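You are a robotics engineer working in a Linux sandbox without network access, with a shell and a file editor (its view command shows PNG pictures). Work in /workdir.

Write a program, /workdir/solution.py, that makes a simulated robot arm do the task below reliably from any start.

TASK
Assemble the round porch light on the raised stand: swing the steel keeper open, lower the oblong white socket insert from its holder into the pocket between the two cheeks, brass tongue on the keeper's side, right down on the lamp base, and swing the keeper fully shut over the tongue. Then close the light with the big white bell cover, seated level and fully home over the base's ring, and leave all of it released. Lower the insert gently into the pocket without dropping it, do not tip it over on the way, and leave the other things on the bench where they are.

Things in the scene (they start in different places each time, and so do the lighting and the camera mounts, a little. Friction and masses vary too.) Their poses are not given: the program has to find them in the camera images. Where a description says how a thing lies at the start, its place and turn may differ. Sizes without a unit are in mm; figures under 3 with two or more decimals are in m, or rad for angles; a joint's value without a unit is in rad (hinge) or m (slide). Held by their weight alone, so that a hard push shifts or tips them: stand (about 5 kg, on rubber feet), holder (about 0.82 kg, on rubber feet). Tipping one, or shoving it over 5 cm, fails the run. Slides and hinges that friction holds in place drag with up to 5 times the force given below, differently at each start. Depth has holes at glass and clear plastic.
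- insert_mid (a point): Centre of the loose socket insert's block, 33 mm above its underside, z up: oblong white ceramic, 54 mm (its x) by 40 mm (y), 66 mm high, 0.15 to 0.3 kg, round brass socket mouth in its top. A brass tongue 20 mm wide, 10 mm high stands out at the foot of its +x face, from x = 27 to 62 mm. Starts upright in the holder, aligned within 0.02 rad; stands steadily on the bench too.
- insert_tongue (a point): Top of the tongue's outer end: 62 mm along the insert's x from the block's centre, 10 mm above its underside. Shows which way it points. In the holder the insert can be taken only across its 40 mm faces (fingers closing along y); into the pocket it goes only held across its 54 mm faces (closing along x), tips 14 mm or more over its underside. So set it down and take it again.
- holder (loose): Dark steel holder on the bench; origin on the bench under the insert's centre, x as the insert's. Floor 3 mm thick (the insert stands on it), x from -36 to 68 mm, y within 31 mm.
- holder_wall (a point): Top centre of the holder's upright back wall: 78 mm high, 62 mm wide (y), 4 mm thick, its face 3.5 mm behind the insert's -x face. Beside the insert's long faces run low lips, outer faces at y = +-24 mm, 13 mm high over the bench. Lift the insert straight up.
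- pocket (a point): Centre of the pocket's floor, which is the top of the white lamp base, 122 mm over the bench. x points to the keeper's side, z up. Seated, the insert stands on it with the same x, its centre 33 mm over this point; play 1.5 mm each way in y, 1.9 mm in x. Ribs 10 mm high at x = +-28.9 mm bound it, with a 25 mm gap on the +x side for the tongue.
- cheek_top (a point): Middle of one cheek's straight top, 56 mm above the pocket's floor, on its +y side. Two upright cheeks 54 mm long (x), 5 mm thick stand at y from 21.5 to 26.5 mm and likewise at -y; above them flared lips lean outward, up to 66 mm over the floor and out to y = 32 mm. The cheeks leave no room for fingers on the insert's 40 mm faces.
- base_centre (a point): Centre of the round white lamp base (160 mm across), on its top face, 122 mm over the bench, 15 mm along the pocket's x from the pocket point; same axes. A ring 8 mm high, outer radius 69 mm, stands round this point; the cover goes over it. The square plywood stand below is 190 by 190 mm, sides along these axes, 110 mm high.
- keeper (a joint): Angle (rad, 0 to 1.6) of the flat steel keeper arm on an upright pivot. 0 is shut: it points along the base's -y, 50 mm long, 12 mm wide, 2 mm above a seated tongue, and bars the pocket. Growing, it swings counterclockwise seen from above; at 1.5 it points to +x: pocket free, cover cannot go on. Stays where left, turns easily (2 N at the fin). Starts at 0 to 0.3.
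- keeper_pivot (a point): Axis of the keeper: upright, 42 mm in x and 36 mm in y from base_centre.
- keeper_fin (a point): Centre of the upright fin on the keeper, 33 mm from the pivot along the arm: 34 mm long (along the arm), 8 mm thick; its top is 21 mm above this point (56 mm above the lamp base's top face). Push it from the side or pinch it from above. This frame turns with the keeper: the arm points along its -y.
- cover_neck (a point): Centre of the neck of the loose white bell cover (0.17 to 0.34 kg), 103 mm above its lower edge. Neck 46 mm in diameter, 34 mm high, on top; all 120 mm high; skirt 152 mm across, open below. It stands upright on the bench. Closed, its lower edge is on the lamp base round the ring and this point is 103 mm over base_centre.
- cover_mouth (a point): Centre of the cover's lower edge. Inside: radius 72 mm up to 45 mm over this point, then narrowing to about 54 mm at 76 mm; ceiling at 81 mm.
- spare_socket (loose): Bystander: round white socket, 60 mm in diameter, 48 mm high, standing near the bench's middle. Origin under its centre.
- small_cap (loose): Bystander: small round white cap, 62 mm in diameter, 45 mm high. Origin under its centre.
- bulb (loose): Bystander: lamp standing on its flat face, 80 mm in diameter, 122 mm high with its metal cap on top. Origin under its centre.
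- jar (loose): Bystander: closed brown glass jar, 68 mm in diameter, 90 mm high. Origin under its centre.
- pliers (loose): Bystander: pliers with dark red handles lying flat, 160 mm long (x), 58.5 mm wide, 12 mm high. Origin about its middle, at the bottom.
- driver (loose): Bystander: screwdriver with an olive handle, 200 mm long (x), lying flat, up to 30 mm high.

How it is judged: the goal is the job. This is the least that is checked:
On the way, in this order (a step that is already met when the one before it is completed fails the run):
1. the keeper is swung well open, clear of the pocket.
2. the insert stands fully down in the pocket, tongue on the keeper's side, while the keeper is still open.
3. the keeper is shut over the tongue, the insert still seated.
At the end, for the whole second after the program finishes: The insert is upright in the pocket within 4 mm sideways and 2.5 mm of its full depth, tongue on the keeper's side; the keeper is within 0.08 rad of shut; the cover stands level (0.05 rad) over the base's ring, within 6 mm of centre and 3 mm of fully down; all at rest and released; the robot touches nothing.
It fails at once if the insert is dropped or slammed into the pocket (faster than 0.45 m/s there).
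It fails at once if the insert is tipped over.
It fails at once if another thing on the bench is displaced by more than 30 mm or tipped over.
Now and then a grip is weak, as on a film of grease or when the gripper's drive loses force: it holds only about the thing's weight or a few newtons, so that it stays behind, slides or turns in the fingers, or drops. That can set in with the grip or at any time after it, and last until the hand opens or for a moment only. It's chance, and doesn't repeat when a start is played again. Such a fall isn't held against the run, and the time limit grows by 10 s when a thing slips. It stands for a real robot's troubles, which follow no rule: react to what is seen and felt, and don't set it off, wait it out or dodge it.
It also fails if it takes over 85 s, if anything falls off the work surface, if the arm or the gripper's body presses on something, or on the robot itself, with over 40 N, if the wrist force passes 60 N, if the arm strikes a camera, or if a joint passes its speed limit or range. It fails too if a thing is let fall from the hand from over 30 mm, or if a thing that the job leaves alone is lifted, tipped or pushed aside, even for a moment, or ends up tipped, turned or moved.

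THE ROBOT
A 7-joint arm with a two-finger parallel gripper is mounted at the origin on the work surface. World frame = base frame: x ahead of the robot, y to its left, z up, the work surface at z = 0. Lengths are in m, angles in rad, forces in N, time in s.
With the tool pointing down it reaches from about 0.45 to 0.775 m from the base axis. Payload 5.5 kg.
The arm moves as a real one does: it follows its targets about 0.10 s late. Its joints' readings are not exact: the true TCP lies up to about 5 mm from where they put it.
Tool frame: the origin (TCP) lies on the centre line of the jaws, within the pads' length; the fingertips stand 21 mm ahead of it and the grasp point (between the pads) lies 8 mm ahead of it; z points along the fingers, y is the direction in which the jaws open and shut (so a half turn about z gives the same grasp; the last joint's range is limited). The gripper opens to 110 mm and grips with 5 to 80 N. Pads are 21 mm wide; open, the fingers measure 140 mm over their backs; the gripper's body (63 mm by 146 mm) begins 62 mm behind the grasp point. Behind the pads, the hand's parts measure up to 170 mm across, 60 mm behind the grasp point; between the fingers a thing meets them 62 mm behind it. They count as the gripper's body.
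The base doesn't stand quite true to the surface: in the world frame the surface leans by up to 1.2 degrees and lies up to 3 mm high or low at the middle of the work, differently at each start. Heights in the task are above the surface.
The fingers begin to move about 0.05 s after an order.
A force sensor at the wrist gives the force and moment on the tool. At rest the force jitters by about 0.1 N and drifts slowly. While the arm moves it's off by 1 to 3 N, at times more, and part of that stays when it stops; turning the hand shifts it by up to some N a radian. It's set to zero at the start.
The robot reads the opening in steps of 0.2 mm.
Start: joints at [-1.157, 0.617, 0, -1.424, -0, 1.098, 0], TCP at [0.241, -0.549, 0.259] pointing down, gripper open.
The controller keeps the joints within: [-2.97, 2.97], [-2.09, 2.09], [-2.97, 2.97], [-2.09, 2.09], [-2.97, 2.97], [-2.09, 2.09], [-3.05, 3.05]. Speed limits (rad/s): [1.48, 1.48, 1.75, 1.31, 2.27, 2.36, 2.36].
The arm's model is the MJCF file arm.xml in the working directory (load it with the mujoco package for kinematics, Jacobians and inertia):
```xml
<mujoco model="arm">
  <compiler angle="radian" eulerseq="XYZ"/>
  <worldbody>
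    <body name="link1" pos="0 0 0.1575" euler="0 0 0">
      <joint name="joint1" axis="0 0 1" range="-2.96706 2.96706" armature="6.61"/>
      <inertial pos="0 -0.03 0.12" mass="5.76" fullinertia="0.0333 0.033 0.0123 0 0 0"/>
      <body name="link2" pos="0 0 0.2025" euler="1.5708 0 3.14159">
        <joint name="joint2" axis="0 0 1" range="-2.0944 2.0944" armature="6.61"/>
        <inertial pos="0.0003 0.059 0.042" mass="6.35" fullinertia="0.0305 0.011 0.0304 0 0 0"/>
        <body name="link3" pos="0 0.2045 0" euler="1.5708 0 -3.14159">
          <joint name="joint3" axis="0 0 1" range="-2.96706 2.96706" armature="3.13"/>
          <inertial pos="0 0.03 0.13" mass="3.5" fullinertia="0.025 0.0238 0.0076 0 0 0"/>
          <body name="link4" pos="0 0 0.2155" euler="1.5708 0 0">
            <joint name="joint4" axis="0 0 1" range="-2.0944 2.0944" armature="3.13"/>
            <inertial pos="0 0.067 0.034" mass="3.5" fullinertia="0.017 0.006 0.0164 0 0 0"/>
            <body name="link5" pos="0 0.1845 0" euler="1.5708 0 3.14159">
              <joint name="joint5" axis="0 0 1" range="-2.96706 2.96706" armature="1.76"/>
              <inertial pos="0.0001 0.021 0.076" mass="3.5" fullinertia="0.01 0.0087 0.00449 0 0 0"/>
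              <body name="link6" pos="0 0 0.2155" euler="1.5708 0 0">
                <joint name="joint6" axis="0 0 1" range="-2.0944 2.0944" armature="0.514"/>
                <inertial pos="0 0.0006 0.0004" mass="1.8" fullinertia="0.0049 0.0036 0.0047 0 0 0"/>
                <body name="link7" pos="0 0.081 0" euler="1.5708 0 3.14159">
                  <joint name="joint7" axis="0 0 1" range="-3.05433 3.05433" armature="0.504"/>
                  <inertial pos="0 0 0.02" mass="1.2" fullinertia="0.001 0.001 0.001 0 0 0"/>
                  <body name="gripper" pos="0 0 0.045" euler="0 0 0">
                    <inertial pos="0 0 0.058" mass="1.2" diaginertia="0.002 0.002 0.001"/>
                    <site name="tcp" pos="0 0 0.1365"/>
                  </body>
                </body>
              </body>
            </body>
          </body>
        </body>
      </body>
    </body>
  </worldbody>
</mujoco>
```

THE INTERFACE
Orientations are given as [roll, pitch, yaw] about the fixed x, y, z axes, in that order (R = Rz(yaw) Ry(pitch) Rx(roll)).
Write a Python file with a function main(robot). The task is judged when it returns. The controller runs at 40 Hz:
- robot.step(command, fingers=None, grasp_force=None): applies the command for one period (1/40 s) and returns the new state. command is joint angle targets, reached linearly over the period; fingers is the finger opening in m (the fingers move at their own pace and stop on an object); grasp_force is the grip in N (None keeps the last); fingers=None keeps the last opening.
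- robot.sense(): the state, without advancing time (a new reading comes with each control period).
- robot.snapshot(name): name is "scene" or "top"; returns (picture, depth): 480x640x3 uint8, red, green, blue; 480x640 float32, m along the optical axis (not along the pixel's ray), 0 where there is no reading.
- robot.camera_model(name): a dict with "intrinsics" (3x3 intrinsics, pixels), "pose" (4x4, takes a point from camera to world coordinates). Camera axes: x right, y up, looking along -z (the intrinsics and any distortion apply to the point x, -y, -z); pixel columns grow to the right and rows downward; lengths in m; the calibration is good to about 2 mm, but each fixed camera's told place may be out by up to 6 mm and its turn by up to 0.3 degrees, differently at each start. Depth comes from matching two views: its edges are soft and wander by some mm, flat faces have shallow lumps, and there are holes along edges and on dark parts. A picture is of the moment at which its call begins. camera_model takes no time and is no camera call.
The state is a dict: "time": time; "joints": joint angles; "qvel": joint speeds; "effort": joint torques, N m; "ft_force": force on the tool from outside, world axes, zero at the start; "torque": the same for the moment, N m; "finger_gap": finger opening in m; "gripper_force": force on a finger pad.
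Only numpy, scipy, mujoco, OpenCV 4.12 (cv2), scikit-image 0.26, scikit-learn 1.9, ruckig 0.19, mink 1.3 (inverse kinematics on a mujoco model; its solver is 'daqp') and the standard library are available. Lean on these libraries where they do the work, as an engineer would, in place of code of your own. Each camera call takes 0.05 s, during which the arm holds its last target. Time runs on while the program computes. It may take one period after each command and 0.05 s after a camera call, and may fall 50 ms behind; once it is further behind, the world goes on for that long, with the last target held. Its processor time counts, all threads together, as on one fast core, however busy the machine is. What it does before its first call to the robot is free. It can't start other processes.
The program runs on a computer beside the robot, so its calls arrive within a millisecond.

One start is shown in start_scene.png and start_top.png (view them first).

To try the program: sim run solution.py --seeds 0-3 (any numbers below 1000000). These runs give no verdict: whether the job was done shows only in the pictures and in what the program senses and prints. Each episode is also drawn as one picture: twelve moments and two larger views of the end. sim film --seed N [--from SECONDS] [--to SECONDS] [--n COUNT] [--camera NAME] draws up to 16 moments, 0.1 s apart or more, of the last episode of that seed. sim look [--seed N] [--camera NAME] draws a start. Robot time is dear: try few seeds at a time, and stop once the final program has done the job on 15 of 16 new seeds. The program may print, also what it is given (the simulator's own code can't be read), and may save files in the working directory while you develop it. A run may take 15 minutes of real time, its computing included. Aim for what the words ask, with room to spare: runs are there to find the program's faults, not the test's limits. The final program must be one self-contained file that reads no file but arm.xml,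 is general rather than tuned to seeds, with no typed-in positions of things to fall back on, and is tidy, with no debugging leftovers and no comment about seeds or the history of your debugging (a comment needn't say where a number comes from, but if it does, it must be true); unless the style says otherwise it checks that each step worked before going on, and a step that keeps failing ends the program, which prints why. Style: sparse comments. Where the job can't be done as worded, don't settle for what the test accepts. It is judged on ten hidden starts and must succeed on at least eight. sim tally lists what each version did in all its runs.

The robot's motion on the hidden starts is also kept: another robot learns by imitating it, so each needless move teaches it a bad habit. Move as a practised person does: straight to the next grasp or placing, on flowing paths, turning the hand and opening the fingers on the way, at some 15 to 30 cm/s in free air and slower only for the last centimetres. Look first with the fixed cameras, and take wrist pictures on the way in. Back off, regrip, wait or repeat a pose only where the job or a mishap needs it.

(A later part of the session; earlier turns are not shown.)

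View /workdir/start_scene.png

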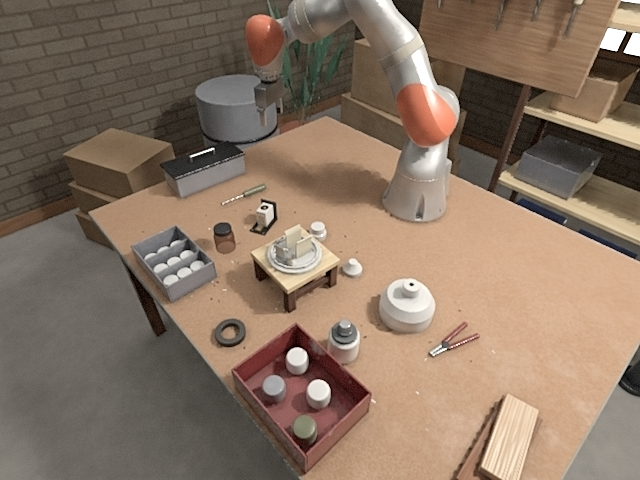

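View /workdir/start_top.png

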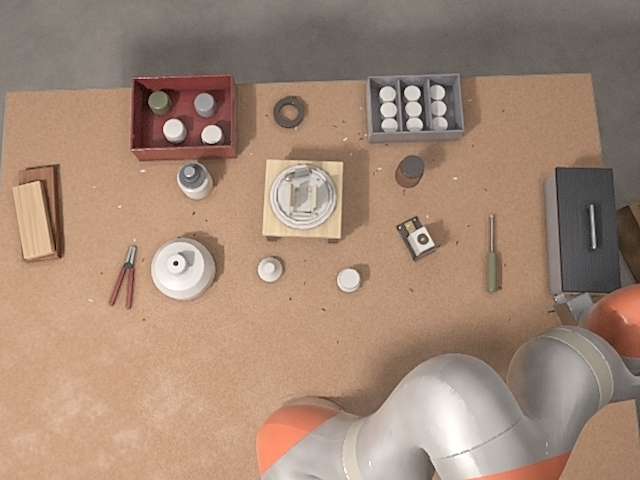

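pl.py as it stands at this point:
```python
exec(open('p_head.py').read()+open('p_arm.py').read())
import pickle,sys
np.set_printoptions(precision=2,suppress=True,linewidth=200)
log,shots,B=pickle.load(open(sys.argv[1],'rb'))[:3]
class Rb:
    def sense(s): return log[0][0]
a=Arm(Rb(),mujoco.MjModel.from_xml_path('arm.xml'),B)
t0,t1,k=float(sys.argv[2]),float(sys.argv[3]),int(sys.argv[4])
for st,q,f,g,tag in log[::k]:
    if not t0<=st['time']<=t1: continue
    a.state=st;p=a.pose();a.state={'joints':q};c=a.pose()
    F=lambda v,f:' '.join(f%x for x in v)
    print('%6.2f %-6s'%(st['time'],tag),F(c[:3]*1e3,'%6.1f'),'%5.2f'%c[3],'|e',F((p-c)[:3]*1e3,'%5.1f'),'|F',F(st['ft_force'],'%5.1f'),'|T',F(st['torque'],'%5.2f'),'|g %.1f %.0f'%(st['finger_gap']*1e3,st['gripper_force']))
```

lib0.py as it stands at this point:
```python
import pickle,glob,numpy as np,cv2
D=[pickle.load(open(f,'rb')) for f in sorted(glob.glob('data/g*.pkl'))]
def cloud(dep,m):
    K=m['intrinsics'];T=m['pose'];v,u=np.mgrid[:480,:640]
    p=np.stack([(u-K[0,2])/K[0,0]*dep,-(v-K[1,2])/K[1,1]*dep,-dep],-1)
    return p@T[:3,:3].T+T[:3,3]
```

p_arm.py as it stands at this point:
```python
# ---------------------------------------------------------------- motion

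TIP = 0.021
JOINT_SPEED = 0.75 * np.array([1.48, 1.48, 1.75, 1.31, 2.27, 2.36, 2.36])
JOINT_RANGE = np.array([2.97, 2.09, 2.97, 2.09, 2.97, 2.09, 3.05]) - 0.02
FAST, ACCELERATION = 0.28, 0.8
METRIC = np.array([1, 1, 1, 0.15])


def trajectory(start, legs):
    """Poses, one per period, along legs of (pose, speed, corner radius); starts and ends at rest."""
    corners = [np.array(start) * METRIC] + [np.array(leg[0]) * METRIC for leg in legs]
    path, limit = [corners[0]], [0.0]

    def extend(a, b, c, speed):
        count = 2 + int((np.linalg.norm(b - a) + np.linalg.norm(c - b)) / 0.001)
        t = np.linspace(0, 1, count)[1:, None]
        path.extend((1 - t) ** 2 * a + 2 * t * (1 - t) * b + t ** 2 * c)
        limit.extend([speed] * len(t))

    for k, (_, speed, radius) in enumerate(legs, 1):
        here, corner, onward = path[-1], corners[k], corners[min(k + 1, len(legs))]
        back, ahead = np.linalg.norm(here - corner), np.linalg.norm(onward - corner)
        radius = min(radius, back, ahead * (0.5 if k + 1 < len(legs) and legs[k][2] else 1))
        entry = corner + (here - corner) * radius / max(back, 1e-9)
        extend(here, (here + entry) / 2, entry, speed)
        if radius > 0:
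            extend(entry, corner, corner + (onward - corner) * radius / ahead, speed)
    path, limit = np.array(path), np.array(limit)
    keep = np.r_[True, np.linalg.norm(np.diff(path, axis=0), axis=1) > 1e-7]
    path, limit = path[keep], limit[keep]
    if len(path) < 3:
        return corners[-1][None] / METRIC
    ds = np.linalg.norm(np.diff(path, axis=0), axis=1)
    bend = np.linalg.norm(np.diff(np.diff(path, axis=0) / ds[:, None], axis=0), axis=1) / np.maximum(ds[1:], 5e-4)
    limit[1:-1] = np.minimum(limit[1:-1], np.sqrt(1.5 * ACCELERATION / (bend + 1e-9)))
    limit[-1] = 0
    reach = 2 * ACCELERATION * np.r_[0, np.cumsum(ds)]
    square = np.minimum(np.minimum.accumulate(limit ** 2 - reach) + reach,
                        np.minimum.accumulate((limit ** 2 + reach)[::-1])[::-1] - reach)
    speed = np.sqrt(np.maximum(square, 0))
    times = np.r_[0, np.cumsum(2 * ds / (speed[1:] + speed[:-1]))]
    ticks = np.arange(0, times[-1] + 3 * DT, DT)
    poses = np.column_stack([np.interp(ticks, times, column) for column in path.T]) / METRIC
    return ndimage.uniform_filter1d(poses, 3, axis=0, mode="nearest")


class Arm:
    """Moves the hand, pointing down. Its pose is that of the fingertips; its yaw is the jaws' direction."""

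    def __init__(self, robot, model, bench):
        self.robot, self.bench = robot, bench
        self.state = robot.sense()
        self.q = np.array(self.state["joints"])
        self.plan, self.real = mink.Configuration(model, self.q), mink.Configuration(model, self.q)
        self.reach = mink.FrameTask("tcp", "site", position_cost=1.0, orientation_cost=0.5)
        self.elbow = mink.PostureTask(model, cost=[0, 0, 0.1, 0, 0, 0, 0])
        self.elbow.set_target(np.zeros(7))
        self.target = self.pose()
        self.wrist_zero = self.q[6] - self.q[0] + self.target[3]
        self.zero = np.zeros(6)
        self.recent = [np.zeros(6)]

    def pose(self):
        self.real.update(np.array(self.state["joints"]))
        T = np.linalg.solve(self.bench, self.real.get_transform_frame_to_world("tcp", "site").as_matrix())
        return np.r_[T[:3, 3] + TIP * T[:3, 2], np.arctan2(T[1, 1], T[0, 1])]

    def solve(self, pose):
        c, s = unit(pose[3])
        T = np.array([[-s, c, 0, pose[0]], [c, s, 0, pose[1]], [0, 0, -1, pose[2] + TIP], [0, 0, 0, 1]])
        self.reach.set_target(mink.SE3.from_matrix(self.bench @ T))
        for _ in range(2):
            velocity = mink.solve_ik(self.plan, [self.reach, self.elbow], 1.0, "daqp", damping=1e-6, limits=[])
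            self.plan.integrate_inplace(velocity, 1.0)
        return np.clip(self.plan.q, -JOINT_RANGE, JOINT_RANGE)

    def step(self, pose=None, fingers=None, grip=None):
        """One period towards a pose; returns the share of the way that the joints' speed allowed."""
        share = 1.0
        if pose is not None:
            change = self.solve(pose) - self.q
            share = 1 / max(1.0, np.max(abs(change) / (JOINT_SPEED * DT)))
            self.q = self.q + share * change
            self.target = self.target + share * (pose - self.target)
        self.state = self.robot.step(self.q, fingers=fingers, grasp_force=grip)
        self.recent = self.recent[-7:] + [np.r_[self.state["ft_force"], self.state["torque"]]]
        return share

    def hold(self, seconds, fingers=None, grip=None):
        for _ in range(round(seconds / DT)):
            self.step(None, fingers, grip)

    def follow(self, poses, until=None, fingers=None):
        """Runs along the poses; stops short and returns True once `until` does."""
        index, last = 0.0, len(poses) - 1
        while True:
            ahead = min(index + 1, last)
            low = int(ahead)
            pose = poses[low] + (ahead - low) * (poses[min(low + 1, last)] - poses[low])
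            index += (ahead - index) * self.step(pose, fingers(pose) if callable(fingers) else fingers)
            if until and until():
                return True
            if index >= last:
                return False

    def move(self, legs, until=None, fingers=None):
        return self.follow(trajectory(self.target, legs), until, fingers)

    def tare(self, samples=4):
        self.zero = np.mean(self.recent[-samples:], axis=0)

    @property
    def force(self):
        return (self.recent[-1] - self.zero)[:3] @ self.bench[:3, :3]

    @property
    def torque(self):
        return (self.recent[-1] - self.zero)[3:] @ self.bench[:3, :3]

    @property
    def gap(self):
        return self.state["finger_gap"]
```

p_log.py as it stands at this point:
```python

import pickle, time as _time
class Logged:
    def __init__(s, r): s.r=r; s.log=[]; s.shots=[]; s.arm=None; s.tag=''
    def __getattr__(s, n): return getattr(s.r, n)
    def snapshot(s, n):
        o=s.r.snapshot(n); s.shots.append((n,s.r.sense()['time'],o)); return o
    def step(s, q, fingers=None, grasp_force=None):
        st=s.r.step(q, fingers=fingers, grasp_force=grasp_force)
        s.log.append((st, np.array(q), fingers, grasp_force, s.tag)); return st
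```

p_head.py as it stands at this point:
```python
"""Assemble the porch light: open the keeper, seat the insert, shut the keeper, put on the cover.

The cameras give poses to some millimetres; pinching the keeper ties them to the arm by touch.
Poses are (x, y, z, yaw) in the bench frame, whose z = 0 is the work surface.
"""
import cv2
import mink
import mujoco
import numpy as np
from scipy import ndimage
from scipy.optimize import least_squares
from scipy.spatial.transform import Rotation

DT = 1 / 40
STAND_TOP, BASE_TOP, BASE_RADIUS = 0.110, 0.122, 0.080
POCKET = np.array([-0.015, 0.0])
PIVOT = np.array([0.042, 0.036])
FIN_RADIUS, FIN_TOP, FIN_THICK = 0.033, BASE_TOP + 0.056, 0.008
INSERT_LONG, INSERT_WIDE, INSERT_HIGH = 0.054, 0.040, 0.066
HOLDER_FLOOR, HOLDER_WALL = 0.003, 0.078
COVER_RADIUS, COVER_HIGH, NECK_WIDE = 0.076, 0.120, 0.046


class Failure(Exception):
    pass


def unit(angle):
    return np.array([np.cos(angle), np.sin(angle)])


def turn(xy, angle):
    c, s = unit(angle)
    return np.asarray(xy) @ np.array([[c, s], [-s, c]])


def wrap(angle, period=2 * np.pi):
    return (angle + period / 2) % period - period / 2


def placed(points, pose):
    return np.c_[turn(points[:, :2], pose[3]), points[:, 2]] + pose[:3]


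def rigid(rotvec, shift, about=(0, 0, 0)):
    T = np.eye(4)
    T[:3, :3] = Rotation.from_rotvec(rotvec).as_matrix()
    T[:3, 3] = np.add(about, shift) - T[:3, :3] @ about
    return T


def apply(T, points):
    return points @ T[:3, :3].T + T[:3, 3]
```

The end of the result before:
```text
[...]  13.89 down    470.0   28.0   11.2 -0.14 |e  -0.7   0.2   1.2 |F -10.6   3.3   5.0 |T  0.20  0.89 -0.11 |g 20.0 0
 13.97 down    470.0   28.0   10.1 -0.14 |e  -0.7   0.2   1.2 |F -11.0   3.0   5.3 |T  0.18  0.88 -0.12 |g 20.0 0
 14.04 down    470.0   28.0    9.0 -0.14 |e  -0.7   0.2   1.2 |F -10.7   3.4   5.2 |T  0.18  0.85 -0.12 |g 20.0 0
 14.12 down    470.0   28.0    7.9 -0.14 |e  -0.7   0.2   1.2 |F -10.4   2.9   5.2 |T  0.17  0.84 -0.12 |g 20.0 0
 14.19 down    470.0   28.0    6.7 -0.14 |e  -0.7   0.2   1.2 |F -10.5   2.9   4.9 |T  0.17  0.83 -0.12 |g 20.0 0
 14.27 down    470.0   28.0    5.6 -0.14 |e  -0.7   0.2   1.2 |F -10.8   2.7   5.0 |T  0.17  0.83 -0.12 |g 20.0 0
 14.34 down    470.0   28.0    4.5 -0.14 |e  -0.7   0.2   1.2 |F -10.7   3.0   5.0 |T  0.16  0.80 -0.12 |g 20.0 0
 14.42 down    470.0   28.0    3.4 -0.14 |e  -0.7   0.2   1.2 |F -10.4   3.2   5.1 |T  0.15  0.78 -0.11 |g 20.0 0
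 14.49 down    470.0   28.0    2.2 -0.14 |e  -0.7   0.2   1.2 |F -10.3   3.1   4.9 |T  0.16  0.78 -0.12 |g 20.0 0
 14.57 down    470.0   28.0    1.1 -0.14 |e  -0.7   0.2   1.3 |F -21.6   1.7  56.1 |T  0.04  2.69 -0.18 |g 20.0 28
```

```bash
cd /workdir; python pl.py e1.pkl 4.5 4.75 1;python pl.py e1.pkl 5.45 5.75 1; python pl.py e1.pkl 9.3 9.6 1; python pl.py e1.pkl 12.65 12.9 1;python pl.py e1.pkl 14.45 15 1
```

View /workdir/pics/film_13_0.png

```text
  4.52 close   664.7  -83.4  158.0 -0.14 |e   0.0  -0.0   0.0 |F   0.5  -0.2  -0.1 |T -0.04 -0.03  0.00 |g 35.9 0
  4.54 close   664.7  -83.4  158.0 -0.14 |e   0.0   0.0   0.0 |F   0.4  -0.2   0.1 |T -0.03 -0.03 -0.01 |g 35.9 0
  4.57 close   664.7  -83.4  158.0 -0.14 |e  -0.0  -0.0  -0.0 |F   0.6  -0.2   0.1 |T -0.03 -0.03 -0.01 |g 33.1 0
  4.59 close   664.7  -83.4  158.0 -0.14 |e   0.0  -0.0  -0.0 |F   0.7  -0.1  -0.0 |T -0.03 -0.03 -0.01 |g 26.9 0
  4.62 close   664.7  -83.4  158.0 -0.14 |e  -0.0  -0.0  -0.0 |F   0.5  -0.4  -0.1 |T -0.03 -0.03  0.00 |g 19.0 0
  4.64 close   664.7  -83.4  158.0 -0.14 |e  -0.0   0.0   0.0 |F  -8.3   0.8   3.5 |T  0.24  2.31  0.18 |g 11.4 7
  4.67 close   664.7  -83.4  158.0 -0.14 |e  -0.3   0.0  -0.1 |F  -7.3  -0.3   3.0 |T  0.01  1.24  0.32 |g 10.2 15
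  4.69 close   664.7  -83.4  158.0 -0.14 |e  -0.4   0.0  -0.1 |F  -5.6   0.0   2.9 |T  0.03  1.10  0.31 |g 10.2 15
  4.72 close   664.7  -83.4  158.0 -0.14 |e  -0.4   0.0  -0.1 |F  -5.3   0.2   2.6 |T  0.03  1.11  0.31 |g 10.2 15
  4.74 close   664.7  -83.4  158.0 -0.14 |e  -0.4   0.0  -0.1 |F  -5.4   0.0   2.6 |T  0.02  1.10  0.31 |g 10.2 15
  5.47 close   664.7  -83.4  158.0 -0.14 |e  -0.4   0.0  -0.1 |F  -5.4   0.1   2.6 |T  0.03  1.11  0.31 |g 10.2 15
  5.49 close   664.7  -83.4  158.0 -0.14 |e  -0.4   0.0  -0.1 |F  -5.2  -0.0   2.8 |T  0.03  1.11  0.31 |g 10.2 15
  5.52 d1      665.6  -83.6  158.0 -0.14 |e  -1.4   0.2  -0.1 |F  -5.8  -0.1   2.6 |T  0.03  1.13  0.31 |g 10.2 15
  5.54 d1      665.6  -83.6  158.0 -0.14 |e  -1.3   0.2  -0.1 |F  -8.2   0.3   2.9 |T  0.10  1.61  0.32 |g 10.2 15
  5.57 d1      665.6  -83.6  158.0 -0.14 |e  -1.2   0.1  -0.1 |F -11.0   0.5   4.4 |T  0.18  2.19  0.33 |g 10.2 15
  5.59 d1      665.6  -83.6  158.0 -0.14 |e  -1.1   0.1  -0.1 |F -13.2   0.9   5.6 |T  0.22  2.56  0.34 |g 10.2 15
  5.62 d1      665.6  -83.6  158.0 -0.14 |e  -1.1   0.1  -0.1 |F -14.1   1.0   6.6 |T  0.24  2.79  0.34 |g 10.2 15
  5.64 d1      665.6  -83.6  158.0 -0.14 |e  -1.0   0.1  -0.1 |F -14.7   1.1   6.8 |T  0.26  2.90  0.34 |g 10.2 15
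  5.67 d1      665.6  -83.6  158.0 -0.14 |e  -1.0   0.1  -0.1 |F -14.9   1.0   7.3 |T  0.27  2.94  0.34 |g 10.2 15
  5.69 d1      665.6  -83.6  158.0 -0.14 |e  -1.0   0.1  -0.2 |F -15.0   1.0   7.1 |T  0.27  2.95  0.35 |g 10.2 15
  5.72 d1      665.6  -83.6  158.0 -0.14 |e  -1.0   0.1  -0.1 |F -15.0   1.3   6.8 |T  0.26  2.96  0.34 |g 10.2 15
  5.74 d1      665.6  -83.6  158.0 -0.14 |e  -1.0   0.1  -0.2 |F -14.8   1.1   7.1 |T  0.27  2.96  0.35 |g 10.2 15
  9.32 d-1     663.7  -83.3  158.0 -0.14 |e  -0.1  -0.1  -0.0 |F  -0.5  -1.7   0.0 |T -0.26  0.18  0.16 |g 10.0 13
  9.34 d-2     662.7  -83.1  158.0 -0.14 |e   0.9  -0.2  -0.0 |F  -0.1  -1.7   0.2 |T -0.25  0.16  0.16 |g 10.0 13
  9.37 d-2     662.7  -83.1  158.0 -0.14 |e   0.8  -0.2  -0.0 |F   1.0  -2.0  -0.0 |T -0.24  0.05  0.16 |g 9.8 13
  9.39 d-2     662.7  -83.1  158.0 -0.14 |e   0.6  -0.2  -0.0 |F  -0.5  -0.7   0.3 |T -0.12  0.13  0.17 |g 9.8 14
  9.42 d-2     662.7  -83.1  158.0 -0.14 |e   0.4  -0.1  -0.0 |F  -0.5  -1.3   0.1 |T -0.22  0.12  0.16 |g 9.5 14
  9.44 d-2     662.7  -83.1  158.0 -0.14 |e   0.2  -0.1  -0.0 |F  -0.3  -1.1   0.4 |T -0.20  0.08  0.15 |g 9.5 14
  9.47 d-2     662.7  -83.1  158.0 -0.14 |e   0.1  -0.1  -0.0 |F  -0.3  -1.1  -0.0 |T -0.15  0.12  0.16 |g 9.3 14
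  9.49 d-2     662.7  -83.1  158.0 -0.14 |e   0.0  -0.1  -0.0 |F   0.0  -1.2  -0.3 |T -0.17  0.08  0.16 |g 9.3 14
  9.52 d-2     662.7  -83.1  158.0 -0.14 |e   0.0  -0.1  -0.0 |F   0.2  -1.3  -0.4 |T -0.17  0.04  0.14 |g 9.3 14
  9.54 d-2     662.7  -83.1  158.0 -0.14 |e  -0.0  -0.0  -0.0 |F  -0.5  -0.5  -0.4 |T -0.06  0.16  0.16 |g 9.3 14
  9.57 d-2     662.7  -83.1  158.0 -0.14 |e  -0.0  -0.0  -0.0 |F  -0.2  -0.9   0.1 |T -0.12  0.13  0.16 |g 9.3 14
  9.59 d-2     662.7  -83.1  158.0 -0.14 |e  -0.0  -0.0  -0.0 |F  -0.1  -0.9  -0.1 |T -0.12  0.13  0.16 |g 9.3 14
 12.67 go2     470.0   28.0   33.7 -0.14 |e   0.0   0.0  17.3 |F  -0.1  -0.6  -1.8 |T -0.04 -0.03  0.00 |g 20.0 0
 12.69 go2     470.0   28.0   30.3 -0.14 |e  -0.0   0.0  15.5 |F   0.3  -0.5  -1.7 |T -0.03 -0.03  0.00 |g 20.0 0
 12.72 go2     470.0   28.0   27.3 -0.14 |e  -0.1   0.0  13.8 |F   0.2  -0.6  -2.1 |T -0.03 -0.03  0.00 |g 20.0 0
 12.74 go2     470.0   28.0   24.9 -0.14 |e  -0.1   0.0  12.0 |F   0.5  -0.5  -1.3 |T -0.03 -0.03 -0.01 |g 20.0 0
 12.77 go2     470.0   28.0   23.0 -0.14 |e  -0.1   0.1  10.3 |F -16.4   7.3  24.8 |T  0.49  1.34 -0.17 |g 20.0 0
 12.79 go2     470.0   28.0   21.6 -0.14 |e  -0.3   0.1   8.5 |F  -7.0   0.8   2.8 |T  0.04  0.68 -0.08 |g 20.0 0
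 12.82 go2     470.0   28.0   20.8 -0.14 |e  -0.4   0.1   6.6 |F  -3.8   1.1  -2.6 |T  0.18  0.49  0.00 |g 20.0 0
 12.84 go2     470.0   28.0   20.3 -0.14 |e  -0.5   0.1   4.8 |F  -5.7   1.7   0.7 |T  0.13  0.52 -0.04 |g 20.0 0
 12.87 go2     470.0   28.0   20.1 -0.14 |e  -0.5   0.1   3.3 |F  -6.7   1.7   1.4 |T  0.13  0.62 -0.06 |g 20.0 0
 12.89 go2     470.0   28.0   20.0 -0.14 |e  -0.6   0.1   2.1 |F  -7.6   1.9   1.8 |T  0.15  0.69 -0.07 |g 20.0 0
 14.47 down    470.0   28.0    2.6 -0.14 |e  -0.7   0.2   1.2 |F -10.3   2.9   5.0 |T  0.16  0.78 -0.12 |g 20.0 0
 14.49 down    470.0   28.0    2.2 -0.14 |e  -0.7   0.2   1.2 |F -10.3   3.1   4.9 |T  0.16  0.78 -0.12 |g 20.0 0
 14.52 down    470.0   28.0    1.9 -0.14 |e  -0.7   0.2   1.2 |F -10.5   3.1   5.0 |T  0.16  0.78 -0.11 |g 20.0 0
 14.54 down    470.0   28.0    1.5 -0.14 |e  -0.7   0.2   1.2 |F -10.5   2.8   4.8 |T  0.15  0.77 -0.12 |g 20.0 0
 14.57 down    470.0   28.0    1.1 -0.14 |e  -0.7   0.2   1.3 |F -21.6   1.7  56.1 |T  0.04  2.69 -0.18 |g 20.0 28
 14.59 stop    470.0   28.0    1.1 -0.14 |e  -0.7   0.2   1.3 |F -27.6   1.5  78.4 |T -0.15  3.44 -0.22 |g 20.0 39
```

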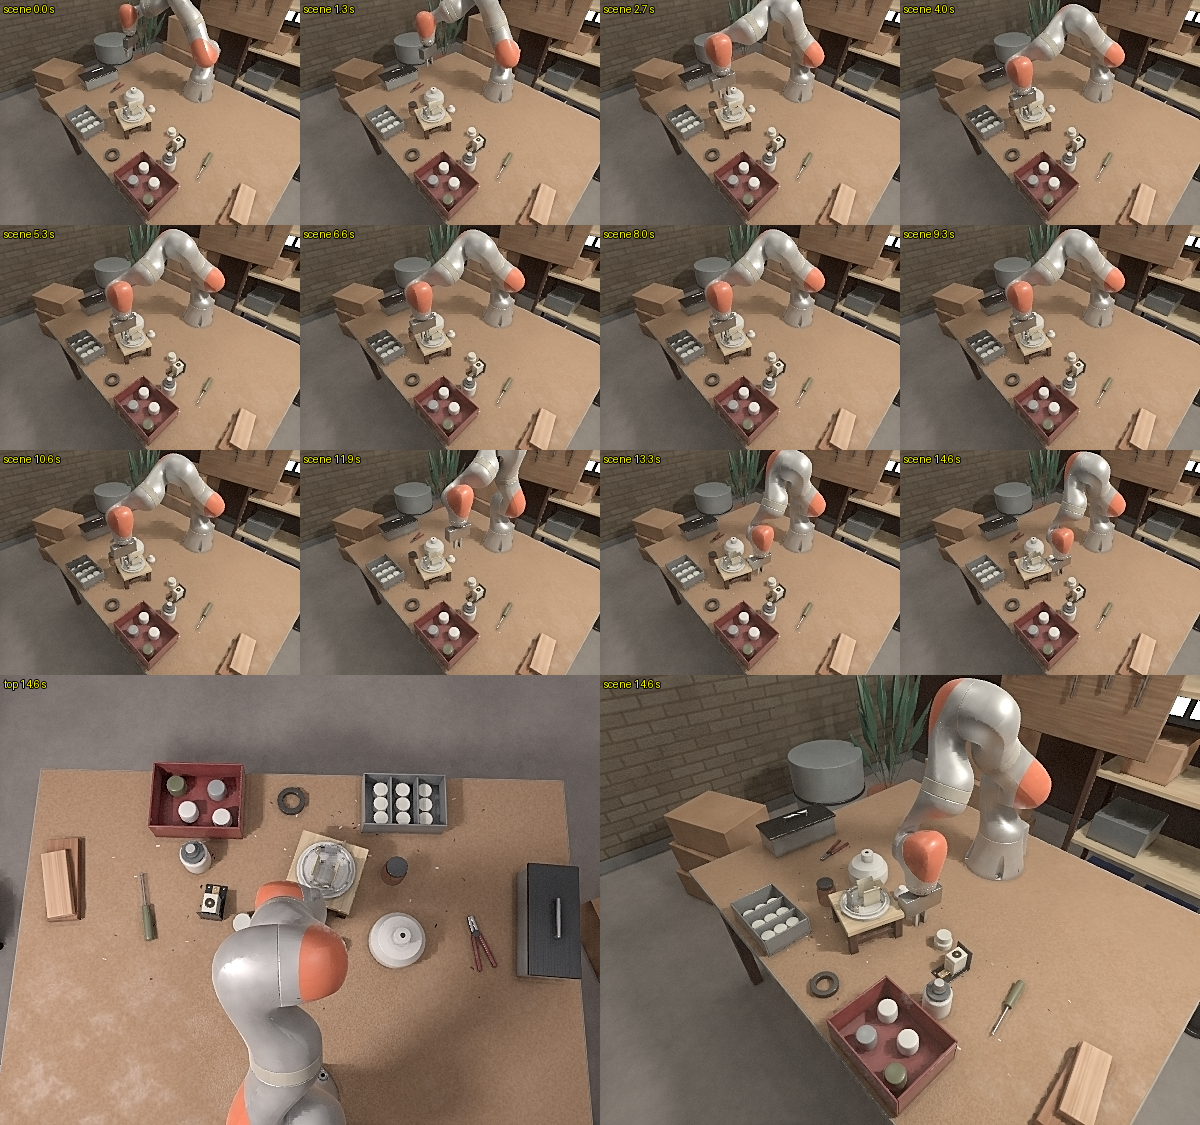

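```bash
cd /workdir; python - <<'E'
s=open('p_arm.py').read()
a=s.index('    def follow(');b=s.index('    def tare(')
s=s[:a]+'''    def move(self, legs, until=None, fingers=None, soft=False):
        """Runs along the legs, yielding sideways if soft; stops short and returns True once `until` does."""
        poses = trajectory(self.target, legs)
        index, last, give = 0.0, len(poses) - 1, np.zeros(4)
        while True:
            ahead = min(index + 1, last)
            low = int(ahead)
            pose = poses[low] + (ahead - low) * (poses[min(low + 1, last)] - poses[low])
            if soft:
                give += self.yielding()
            index += (ahead - index) * self.step(pose + give, fingers)
            if until and until():
                return True
            if index >= last:
                return False

    def yielding(self, slack=1.5):
        push = self.force[:2]
        return np.r_[push * max(0, 1 - slack / (np.linalg.norm(push) + 1e-9)) * ADMITTANCE * DT, 0, 0]

    def jaw_yaw(self, yaw, *stops):
        """The nearest half turn of a yaw that the last joint allows at all stops (xy, further turn)."""
        options = self.target[3] + wrap(yaw - self.target[3], np.pi) + np.array([0, -np.pi, np.pi])
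        for option in sorted(options, key=lambda o: abs(o - self.target[3])):
            if all(abs(self.wrist_zero + np.arctan2(xy[1], xy[0]) - option - more) < 2.95 for xy, more in stops):
                return option
        raise Failure("the wrist cannot turn that far")

    def bumped(self, threshold=5.0):
        """Whether the upward force has just jumped; a jump is free of the sensor's slow errors."""
        return self.recent[-1][2] - np.median([reading[2] for reading in self.recent[:-2]]) > threshold

'''+s[b:]
s=s.replace("METRIC = np.array([1, 1, 1, 0.15])","METRIC = np.array([1, 1, 1, 0.17])\nADMITTANCE = 0.0005")
s=s.replace("self.recent = [np.zeros(6)]","self.recent = [np.zeros(6)] * 10").replace("self.recent[-7:]","self.recent[1:]")
open('p_arm.py','w').write(s)
s=open('p_head.py').read()
s=s.replace("def unit(","class Slip(Exception):\n    pass\n\n\ndef unit(")
open('p_head.py','w').write(s)
E
cat > p_job.py <<'E'
# ---------------------------------------------------------------- the job

KEEPER_START, KEEPER_OPEN = 0.15, 1.5
PINCH_RADIUS, PINCH_HEIGHT = 0.031, FIN_TOP - 0.020
INSERT_TIPS, COVER_TIPS = 0.030, 0.096
HAND_RADIUS, HAND_ABOVE_TIPS = 0.085, 0.073
LIP_TOP = BASE_TOP + 0.066
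CARRY_GRIP = 20
NEAR, TOUCH = 0.08, 0.02
UP = np.array([0, 0, 1.0, 0])


class Job:
    def __init__(self, robot, model):
        self.cameras = Cameras(robot)
        bench, self.view, heights, self.stand = self.cameras.survey()
        self.cover = find_cover(self.view, heights, self.stand)
        self.insert = face_tongue(self.view, find_insert(self.view, heights, HOLDER_FLOOR))
        self.holder = self.insert.copy()
        self.map_bench(heights)
        self.arm = Arm(robot, model, bench)
        self.keeper = KEEPER_START
        self.held = None

    def on_stand(self, xy):
        return self.stand[:2] + turn(xy, self.stand[3])

    def map_bench(self, heights):
        """Depth rounds off corners and thin parts, so the known shapes are drawn in."""
        self.heights = heights.copy()
        for pose, low, high, top in ((self.stand, (-0.095, -0.095), (0.095, 0.095), BASE_TOP),
                                     (self.stand, (-0.045, -0.033), (0.095, 0.045), LIP_TOP),
                                     (self.holder, (-0.036, -0.031), (0.068, 0.031), 0.016),
                                     (self.holder, (-0.036, -0.031), (-0.028, 0.031), HOLDER_WALL)):
            local = turn(GRID - pose[:2], -pose[3])
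            inside = np.all((local > low) & (local < high), axis=2)
            self.heights[inside] = np.maximum(self.heights[inside], top)

    def tallest(self, places, radius):
        tall = self.heights[::2, ::2] > 0.015
        cells, tops = GRID[::2, ::2][tall], self.heights[::2, ::2][tall]
        return np.array([tops[np.sum((cells - xy) ** 2, axis=1) < radius ** 2].max(initial=0) for xy in places])

    def route(self, goal, leave, enter, radius=0.055, below=0.0):
        """Legs up to the height `leave`, over all things on the way, and down to `enter` above the goal.

        What hangs in the hand reaches `below` the fingertips and `radius` around them.
        """
        start, share, corner = self.arm.target, np.linspace(0, 1, 16), 0.04
        places = start[:2] + share[:, None] * (goal[:2] - start[:2])
        need = np.maximum(self.tallest(places, radius) + below, self.tallest(places, HAND_RADIUS + 0.01) - HAND_ABOVE_TIPS)
        first, second = linprog([1, 1], -np.c_[1 - share, share], -(need + 0.03),
                                bounds=[(max(leave + 0.03, start[2]), None), (enter + 0.03, None)]).x
        return [(np.r_[start[:2], first, start[3]], FAST, min(corner, first - leave)),
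                (np.r_[goal[:2], second, goal[3]], FAST, min(corner, second - enter)),
                (np.r_[goal[:2], enter, goal[3]], FAST, 0)]

    def reach(self, goal, leave, top, opening):
        """Brings the open fingers down round a thing whose top is at the given height."""
        arm = self.arm
        legs = self.route(goal, leave, top + 0.006)
        arm.move(legs + [(goal, NEAR, 0)], until=lambda: arm.step.__self__.state is None, fingers=None) if False else None
        clear = lambda: arm.target[2] > leave or arm.bumped(12)
        struck = arm.move(legs + [(goal, NEAR, 0)], until=lambda: arm.bumped(10),
                          fingers=lambda: opening if arm.pose()[2] > leave else None)
        if struck:
            arm.step(arm.pose() + 0.005 * UP)
            raise Slip("the fingers struck something")

    def grasp(self, width, grip):
        """Closes gently, and centres the hand on the thing if one finger meets it first."""
        arm = self.arm
        arm.hold(0.1)
        arm.tare(2)
        opening, jaws, start = arm.gap, np.r_[unit(arm.target[3]), 0, 0], arm.target
        for _ in range(60):
            opening = max(opening - 0.07 * DT, width - 0.006)
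            push, spare = arm.force @ jaws[:3], max(arm.gap - width, 0)
            shift = np.sign(push) * min(abs(push) * ADMITTANCE + 3 * spare, 0.025) * DT if abs(push) > 1.5 else 0
            arm.step(arm.target + shift * jaws, opening, 8)
            if spare < 0.0012 and abs(push) < 3 and opening < width - 0.005:
                break
        arm.hold(0.1, 0, grip)
        DBG('grasp', (arm.target - start) @ jaws * 1e3, arm.gap * 1e3, _)
        if abs(arm.gap - width) > 0.003:
            raise Slip(f"the fingers closed to {arm.gap * 1000:.0f} mm, not {width * 1000:.0f} mm")
        self.held = width

    def release(self, opening):
        self.held = None
        self.arm.hold(0.175, opening)

    def check_held(self):
        if self.arm.gap < self.held - 0.006:
            raise Slip("it slipped from the fingers")

    # ---- keeper

    def pinch_pose(self, angle, yaw):
        return np.r_[self.on_stand(PIVOT + turn([0, -PINCH_RADIUS], angle)), PINCH_HEIGHT, yaw]

    def swing(self, goal):
        """Turns the pinched fin to an angle, yielding to its pivot. Returns the hand's poses while it sat flat."""
        arm, flat = self.arm, []
        begin, start = self.keeper, arm.target
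        base = start - self.pinch_pose(begin, 0)
        steps = int((0.5 + abs(goal - begin)) / DT)
        for k in range(1, steps + 20):
            t = min(k / steps, 1)
            self.keeper = begin + (goal - begin) * t * t * (3 - 2 * t)
            base += arm.yielding(0.5)
            arm.step(base + self.pinch_pose(self.keeper, self.keeper - begin))
            if arm.gap < FIN_THICK + 0.0008:
                flat.append(arm.pose())
            if arm.gap > FIN_THICK + 0.005 or np.linalg.norm(arm.force) > 30:
                raise Slip("the keeper does not follow the hand")
            if k > steps + 3 and np.linalg.norm(arm.force[:2]) < 3 and arm.gap < FIN_THICK + 0.0008:
                return np.array(flat)
        raise Slip("the keeper stopped short")

    def turn_keeper(self, goal, opening, leave):
        arm = self.arm
        place = self.on_stand(PIVOT)
        yaw = arm.jaw_yaw(self.stand[3] + self.keeper, (place, 0), (place, goal - self.keeper))
        self.reach(self.pinch_pose(self.keeper, yaw), leave, FIN_TOP, opening)
        self.grasp(FIN_THICK, 35)
        flat = self.swing(goal)
        self.release(0.020)
        return flat

    def open_keeper(self):
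        flat = self.turn_keeper(KEEPER_OPEN, 0.048, 0)
        # While the pads lie flat on the fin, the plane midway between them holds the pivot.
        normals, pivot = unit(flat[:, 3]).T, self.on_stand(PIVOT)
        off = (normals * (flat[:, :2] - pivot)).sum(1)
        shift = np.linalg.solve(normals.T @ normals + 0.02 * np.eye(2), normals.T @ off)
        DBG('shift', shift * 1e3, len(flat), np.std(off - normals @ shift) * 1e3)
        self.arm.bench = self.arm.bench @ rigid([0, 0, 0], [*shift, 0])
        self.arm.target = self.arm.target - [*shift, 0, 0]

    def shut_keeper(self):
        self.turn_keeper(0.0, 0.030, LIP_TOP + 0.004)

    # ---- insert

    def free_spot(self):
        """Bare bench with room for the hand to turn, as nearly on the way to the stand as can be."""
        warm = self.view.at(self.view.warm, np.dstack([GRID, np.zeros(GRID_X.shape)]))
        odd = abs(warm - cv2.medianBlur(cv2.resize(warm, None, fx=0.1, fy=0.1), 5).mean() * 0 - np.median(warm)) > 0.22
        taken = cv2.morphologyEx((odd | (self.heights > 0.02)).astype(np.uint8), cv2.MORPH_OPEN, disc(0.004)) > 0
        room = lambda mask: cv2.distanceTransform((~mask).astype(np.uint8), cv2.DIST_L2, 5) * CELL
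        spare = np.minimum(room(taken) - 0.075, room(self.heights > 0.082) - HAND_RADIUS - 0.025)
        distance = np.linalg.norm(GRID, axis=2)
        cost = np.linalg.norm(GRID - self.insert[:2], axis=2) + np.linalg.norm(GRID - self.stand[:2], axis=2)
        cost[(spare < 0) | (distance < 0.45) | (distance > 0.74)] = np.inf
        if np.isinf(cost.min()):
            raise Failure("there is no free spot to set the insert down")
        return GRID[np.unravel_index(cost.argmin(), cost.shape)]

    def lower(self, legs, goal, slow, soft=False):
        """Follows the legs and goes on down until the thing lands. Returns how far above the goal that was."""
        arm = self.arm

        def landed():
            self.check_held()
            if arm.target[2] > goal[2] + slow + 0.04:
                arm.tare()
            return arm.bumped()

        touched = arm.move(legs + [(goal + slow * UP, NEAR, 0), (goal - 0.005 * UP, TOUCH, 0)], landed, soft=soft)
        early = arm.pose()[2] - goal[2]
        self.landing = arm.force, arm.torque
        DBG('land', touched, early * 1e3, arm.force, arm.torque, (arm.target - goal)[:2] * 1e3)
        arm.step(np.r_[arm.target[:2], goal[2] + early + 0.0005, arm.target[3]])
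        arm.step(np.r_[arm.target[:2], goal[2] + early, arm.target[3]])
        return early

    def regrip_on_bench(self):
        arm, spot = self.arm, self.spot
        twist = wrap(self.stand[3] - self.insert[3])
        yaw = arm.jaw_yaw(self.insert[3] + np.pi / 2, (self.insert, 0), (spot, twist))
        self.reach(np.r_[self.insert[:2], HOLDER_FLOOR + INSERT_TIPS, yaw], FIN_TOP + 0.004, HOLDER_WALL, 0.068)
        self.grasp(INSERT_WIDE, CARRY_GRIP)
        goal = np.r_[spot, INSERT_TIPS, yaw + twist]
        legs = self.route(goal, HOLDER_WALL + INSERT_TIPS - 0.02, INSERT_TIPS + 0.03, 0.07, INSERT_TIPS)
        self.lower(legs, goal, 0.006)
        self.release(0.092)
        self.insert = np.r_[spot, 0, self.stand[3]]
        yaw = arm.jaw_yaw(self.insert[3], (spot, 0), (self.stand, 0))
        arm.move([(np.r_[spot, INSERT_TIPS, yaw], FAST, 0)])

    def seat_insert(self):
        arm = self.arm
        self.grasp(INSERT_LONG, CARRY_GRIP)
        goal = np.r_[self.on_stand(POCKET), BASE_TOP + INSERT_TIPS, arm.target[3]]
        legs = self.route(goal, INSERT_TIPS + 0.01, LIP_TOP + INSERT_TIPS + 0.004, 0.07, INSERT_TIPS)
        self.lower(legs, goal, 0.014, soft=True)
        self.release(0.068)

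    # ---- cover

    def put_cover(self):
        arm = self.arm
        yaw = arm.jaw_yaw(arm.target[3], (self.cover, 0), (self.stand, 0))
        self.reach(np.r_[self.cover[:2], COVER_TIPS, yaw], LIP_TOP + 0.004, COVER_HIGH, 0.074)
        self.grasp(NECK_WIDE, CARRY_GRIP)
        self.heights[np.linalg.norm(GRID - self.cover[:2], axis=2) < COVER_RADIUS + 0.012] = 0
        goal = np.r_[self.stand[:2], BASE_TOP + COVER_TIPS, yaw]
        legs = self.route(goal, COVER_TIPS + 0.02, LIP_TOP + COVER_TIPS - 0.01, COVER_RADIUS + 0.01, COVER_TIPS)
        self.lower(legs, goal, 0.012, soft=True)
        self.release(0.074)
        arm.move([(arm.target + 0.07 * UP, FAST, 0)])

    def run(self):
        self.spot = self.free_spot()
        self.open_keeper()
        self.regrip_on_bench()
        self.seat_insert()
        self.shut_keeper()
        self.put_cover()


MODEL = mujoco.MjModel.from_xml_path("arm.xml")


def main(robot):
    cv2.setNumThreads(1)
    try:
        Job(robot, MODEL).run()
    except (Failure, Slip) as failure:
        print(f"Stopped: {failure}")
E
python - <<'E'
s=open('/workdir/p_job.py').read()
s=s.replace("        arm.move(legs + [(goal, NEAR, 0)], until=lambda: arm.step.__self__.state is None, fingers=None) if False else None\n        clear = lambda: arm.target[2] > leave or arm.bumped(12)\n","")
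s=s.replace("cv2.medianBlur(cv2.resize(warm, None, fx=0.1, fy=0.1), 5).mean() * 0 - ","")
open('/workdir/p_job.py','w').write(s)
E
sed -i 's/self.step(pose + give, fingers)/self.step(pose + give, fingers and fingers())/' p_arm.py
sed -i 's/import least_squares/import least_squares, linprog/' p_head.py
cat > p_log.py <<'E'

import pickle, sys as _sys
np.set_printoptions(precision=2,suppress=True,linewidth=200)
class Logged:
    def __init__(s, r): s.r=r; s.log=[]; s.shots=[]
    def __getattr__(s, n): return getattr(s.r, n)
    def snapshot(s, n):
        o=s.r.snapshot(n); s.shots.append((n,s.r.sense()['time'],o)); return o
    def step(s, q, fingers=None, grasp_force=None):
        st=s.r.step(q, fingers=fingers, grasp_force=grasp_force)
        f=_sys._getframe(2)
        while f.f_code.co_name in('move','hold'): f=f.f_back
        s.log.append((st, np.array(q), fingers, grasp_force, f.f_code.co_name[:6])); return st
_main=main; _L=None; _B=[]
_ai=Arm.__init__
def _ai2(s,r,m,b): _B.append(b); _ai(s,r,m,b)
Arm.__init__=_ai2
def DBG(*a): print('%.1f'%_L.sense()['time'],*[round(float(x),2) if isinstance(x,float) else x for x in a])
def main(robot):
    global _L
    _L=Logged(robot)
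    name='logs/%05d.pkl'%(abs(int(robot.camera_model('top')['pose'][0,3]*1e7))%100000); print(name)
    try: _main(_L)
    finally: pickle.dump((_L.log,_L.shots,_B[0] if _B else None,{n:robot.camera_model(n) for n in('top','scene')}),open(name,'wb'))
E
mkdir -p logs; echo 'cat p_head.py p_vis.py p_arm.py p_job.py p_log.py > x.py' > mk.sh; sh mk.sh
cat > ts.py <<'E'
exec(open('x.py').read().split('import pickle')[0])
from lib0 import D
import time
class R:
    def __init__(s,d,k): s.d=d;s.k=k
    def camera_model(s,n): return s.d[n+'_m']
    def snapshot(s,n): return s.d[n][s.k]
    def sense(s): return s.d['s']
ims=[]
for d in D:
    t=time.time();j=Job(R(d,0),MODEL);t1=time.time();sp=j.free_spot();t2=time.time();j.route(np.r_[j.stand[:2],.2,0],0,.2);print(sp,t1-t,t2-t1,time.time()-t2)
    im=j.view.at(j.view.colour,np.dstack([GRID,0*GRID_X]))[...,::-1].clip(0,255).astype('u1').copy()
    warm=j.view.at(j.view.warm,np.dstack([GRID,0*GRID_X]))
    im[abs(warm-np.median(warm))>.22,0]=255;im[j.heights>.02,1]=255;im[j.heights>.082,2]=0
    c=((sp-GRID[0,0])/CELL).astype(int);cv2.circle(im,(int(c[1]),int(c[0])),32,(0,0,255),2)
    ims.append(im[::-1,::-1])
cv2.imwrite('a.png',np.vstack([np.hstack(ims[i:i+3]) for i in range(0,12,3)]))
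E
OMP_NUM_THREADS=1 python ts.py
```

View /workdir/a.png

```text
[0.61  0.144] 0.48927950859069824 0.03950691223144531 0.009385108947753906
[0.544 0.352] 0.40923571586608887 0.0296633243560791 0.008028030395507812
[0.45  0.054] 0.39801549911499023 0.029488325119018555 0.007856369018554688
[ 0.41  -0.194] 0.38982701301574707 0.03316354751586914 0.00808095932006836
[ 0.55 -0.32] 0.3998589515686035 0.029747724533081055 0.008068323135375977
[ 0.348 -0.288] 0.39238834381103516 0.030762434005737305 0.007668733596801758
[0.5   0.378] 0.3960719108581543 0.02902674674987793 0.008357524871826172
[ 0.412 -0.254] 0.40334057807922363 0.029346942901611328 0.0076389312744140625
[0.376 0.248] 0.3911924362182617 0.02974247932434082 0.00788116455078125
[ 0.538 -0.328] 0.3959078788757324 0.03114175796508789 0.00788426399230957
[0.628 0.162] 0.39585018157958984 0.029108047485351562 0.008063316345214844
[0.494 0.21 ] 0.3782534599304199 0.02917790412902832 0.0078277587890625
```

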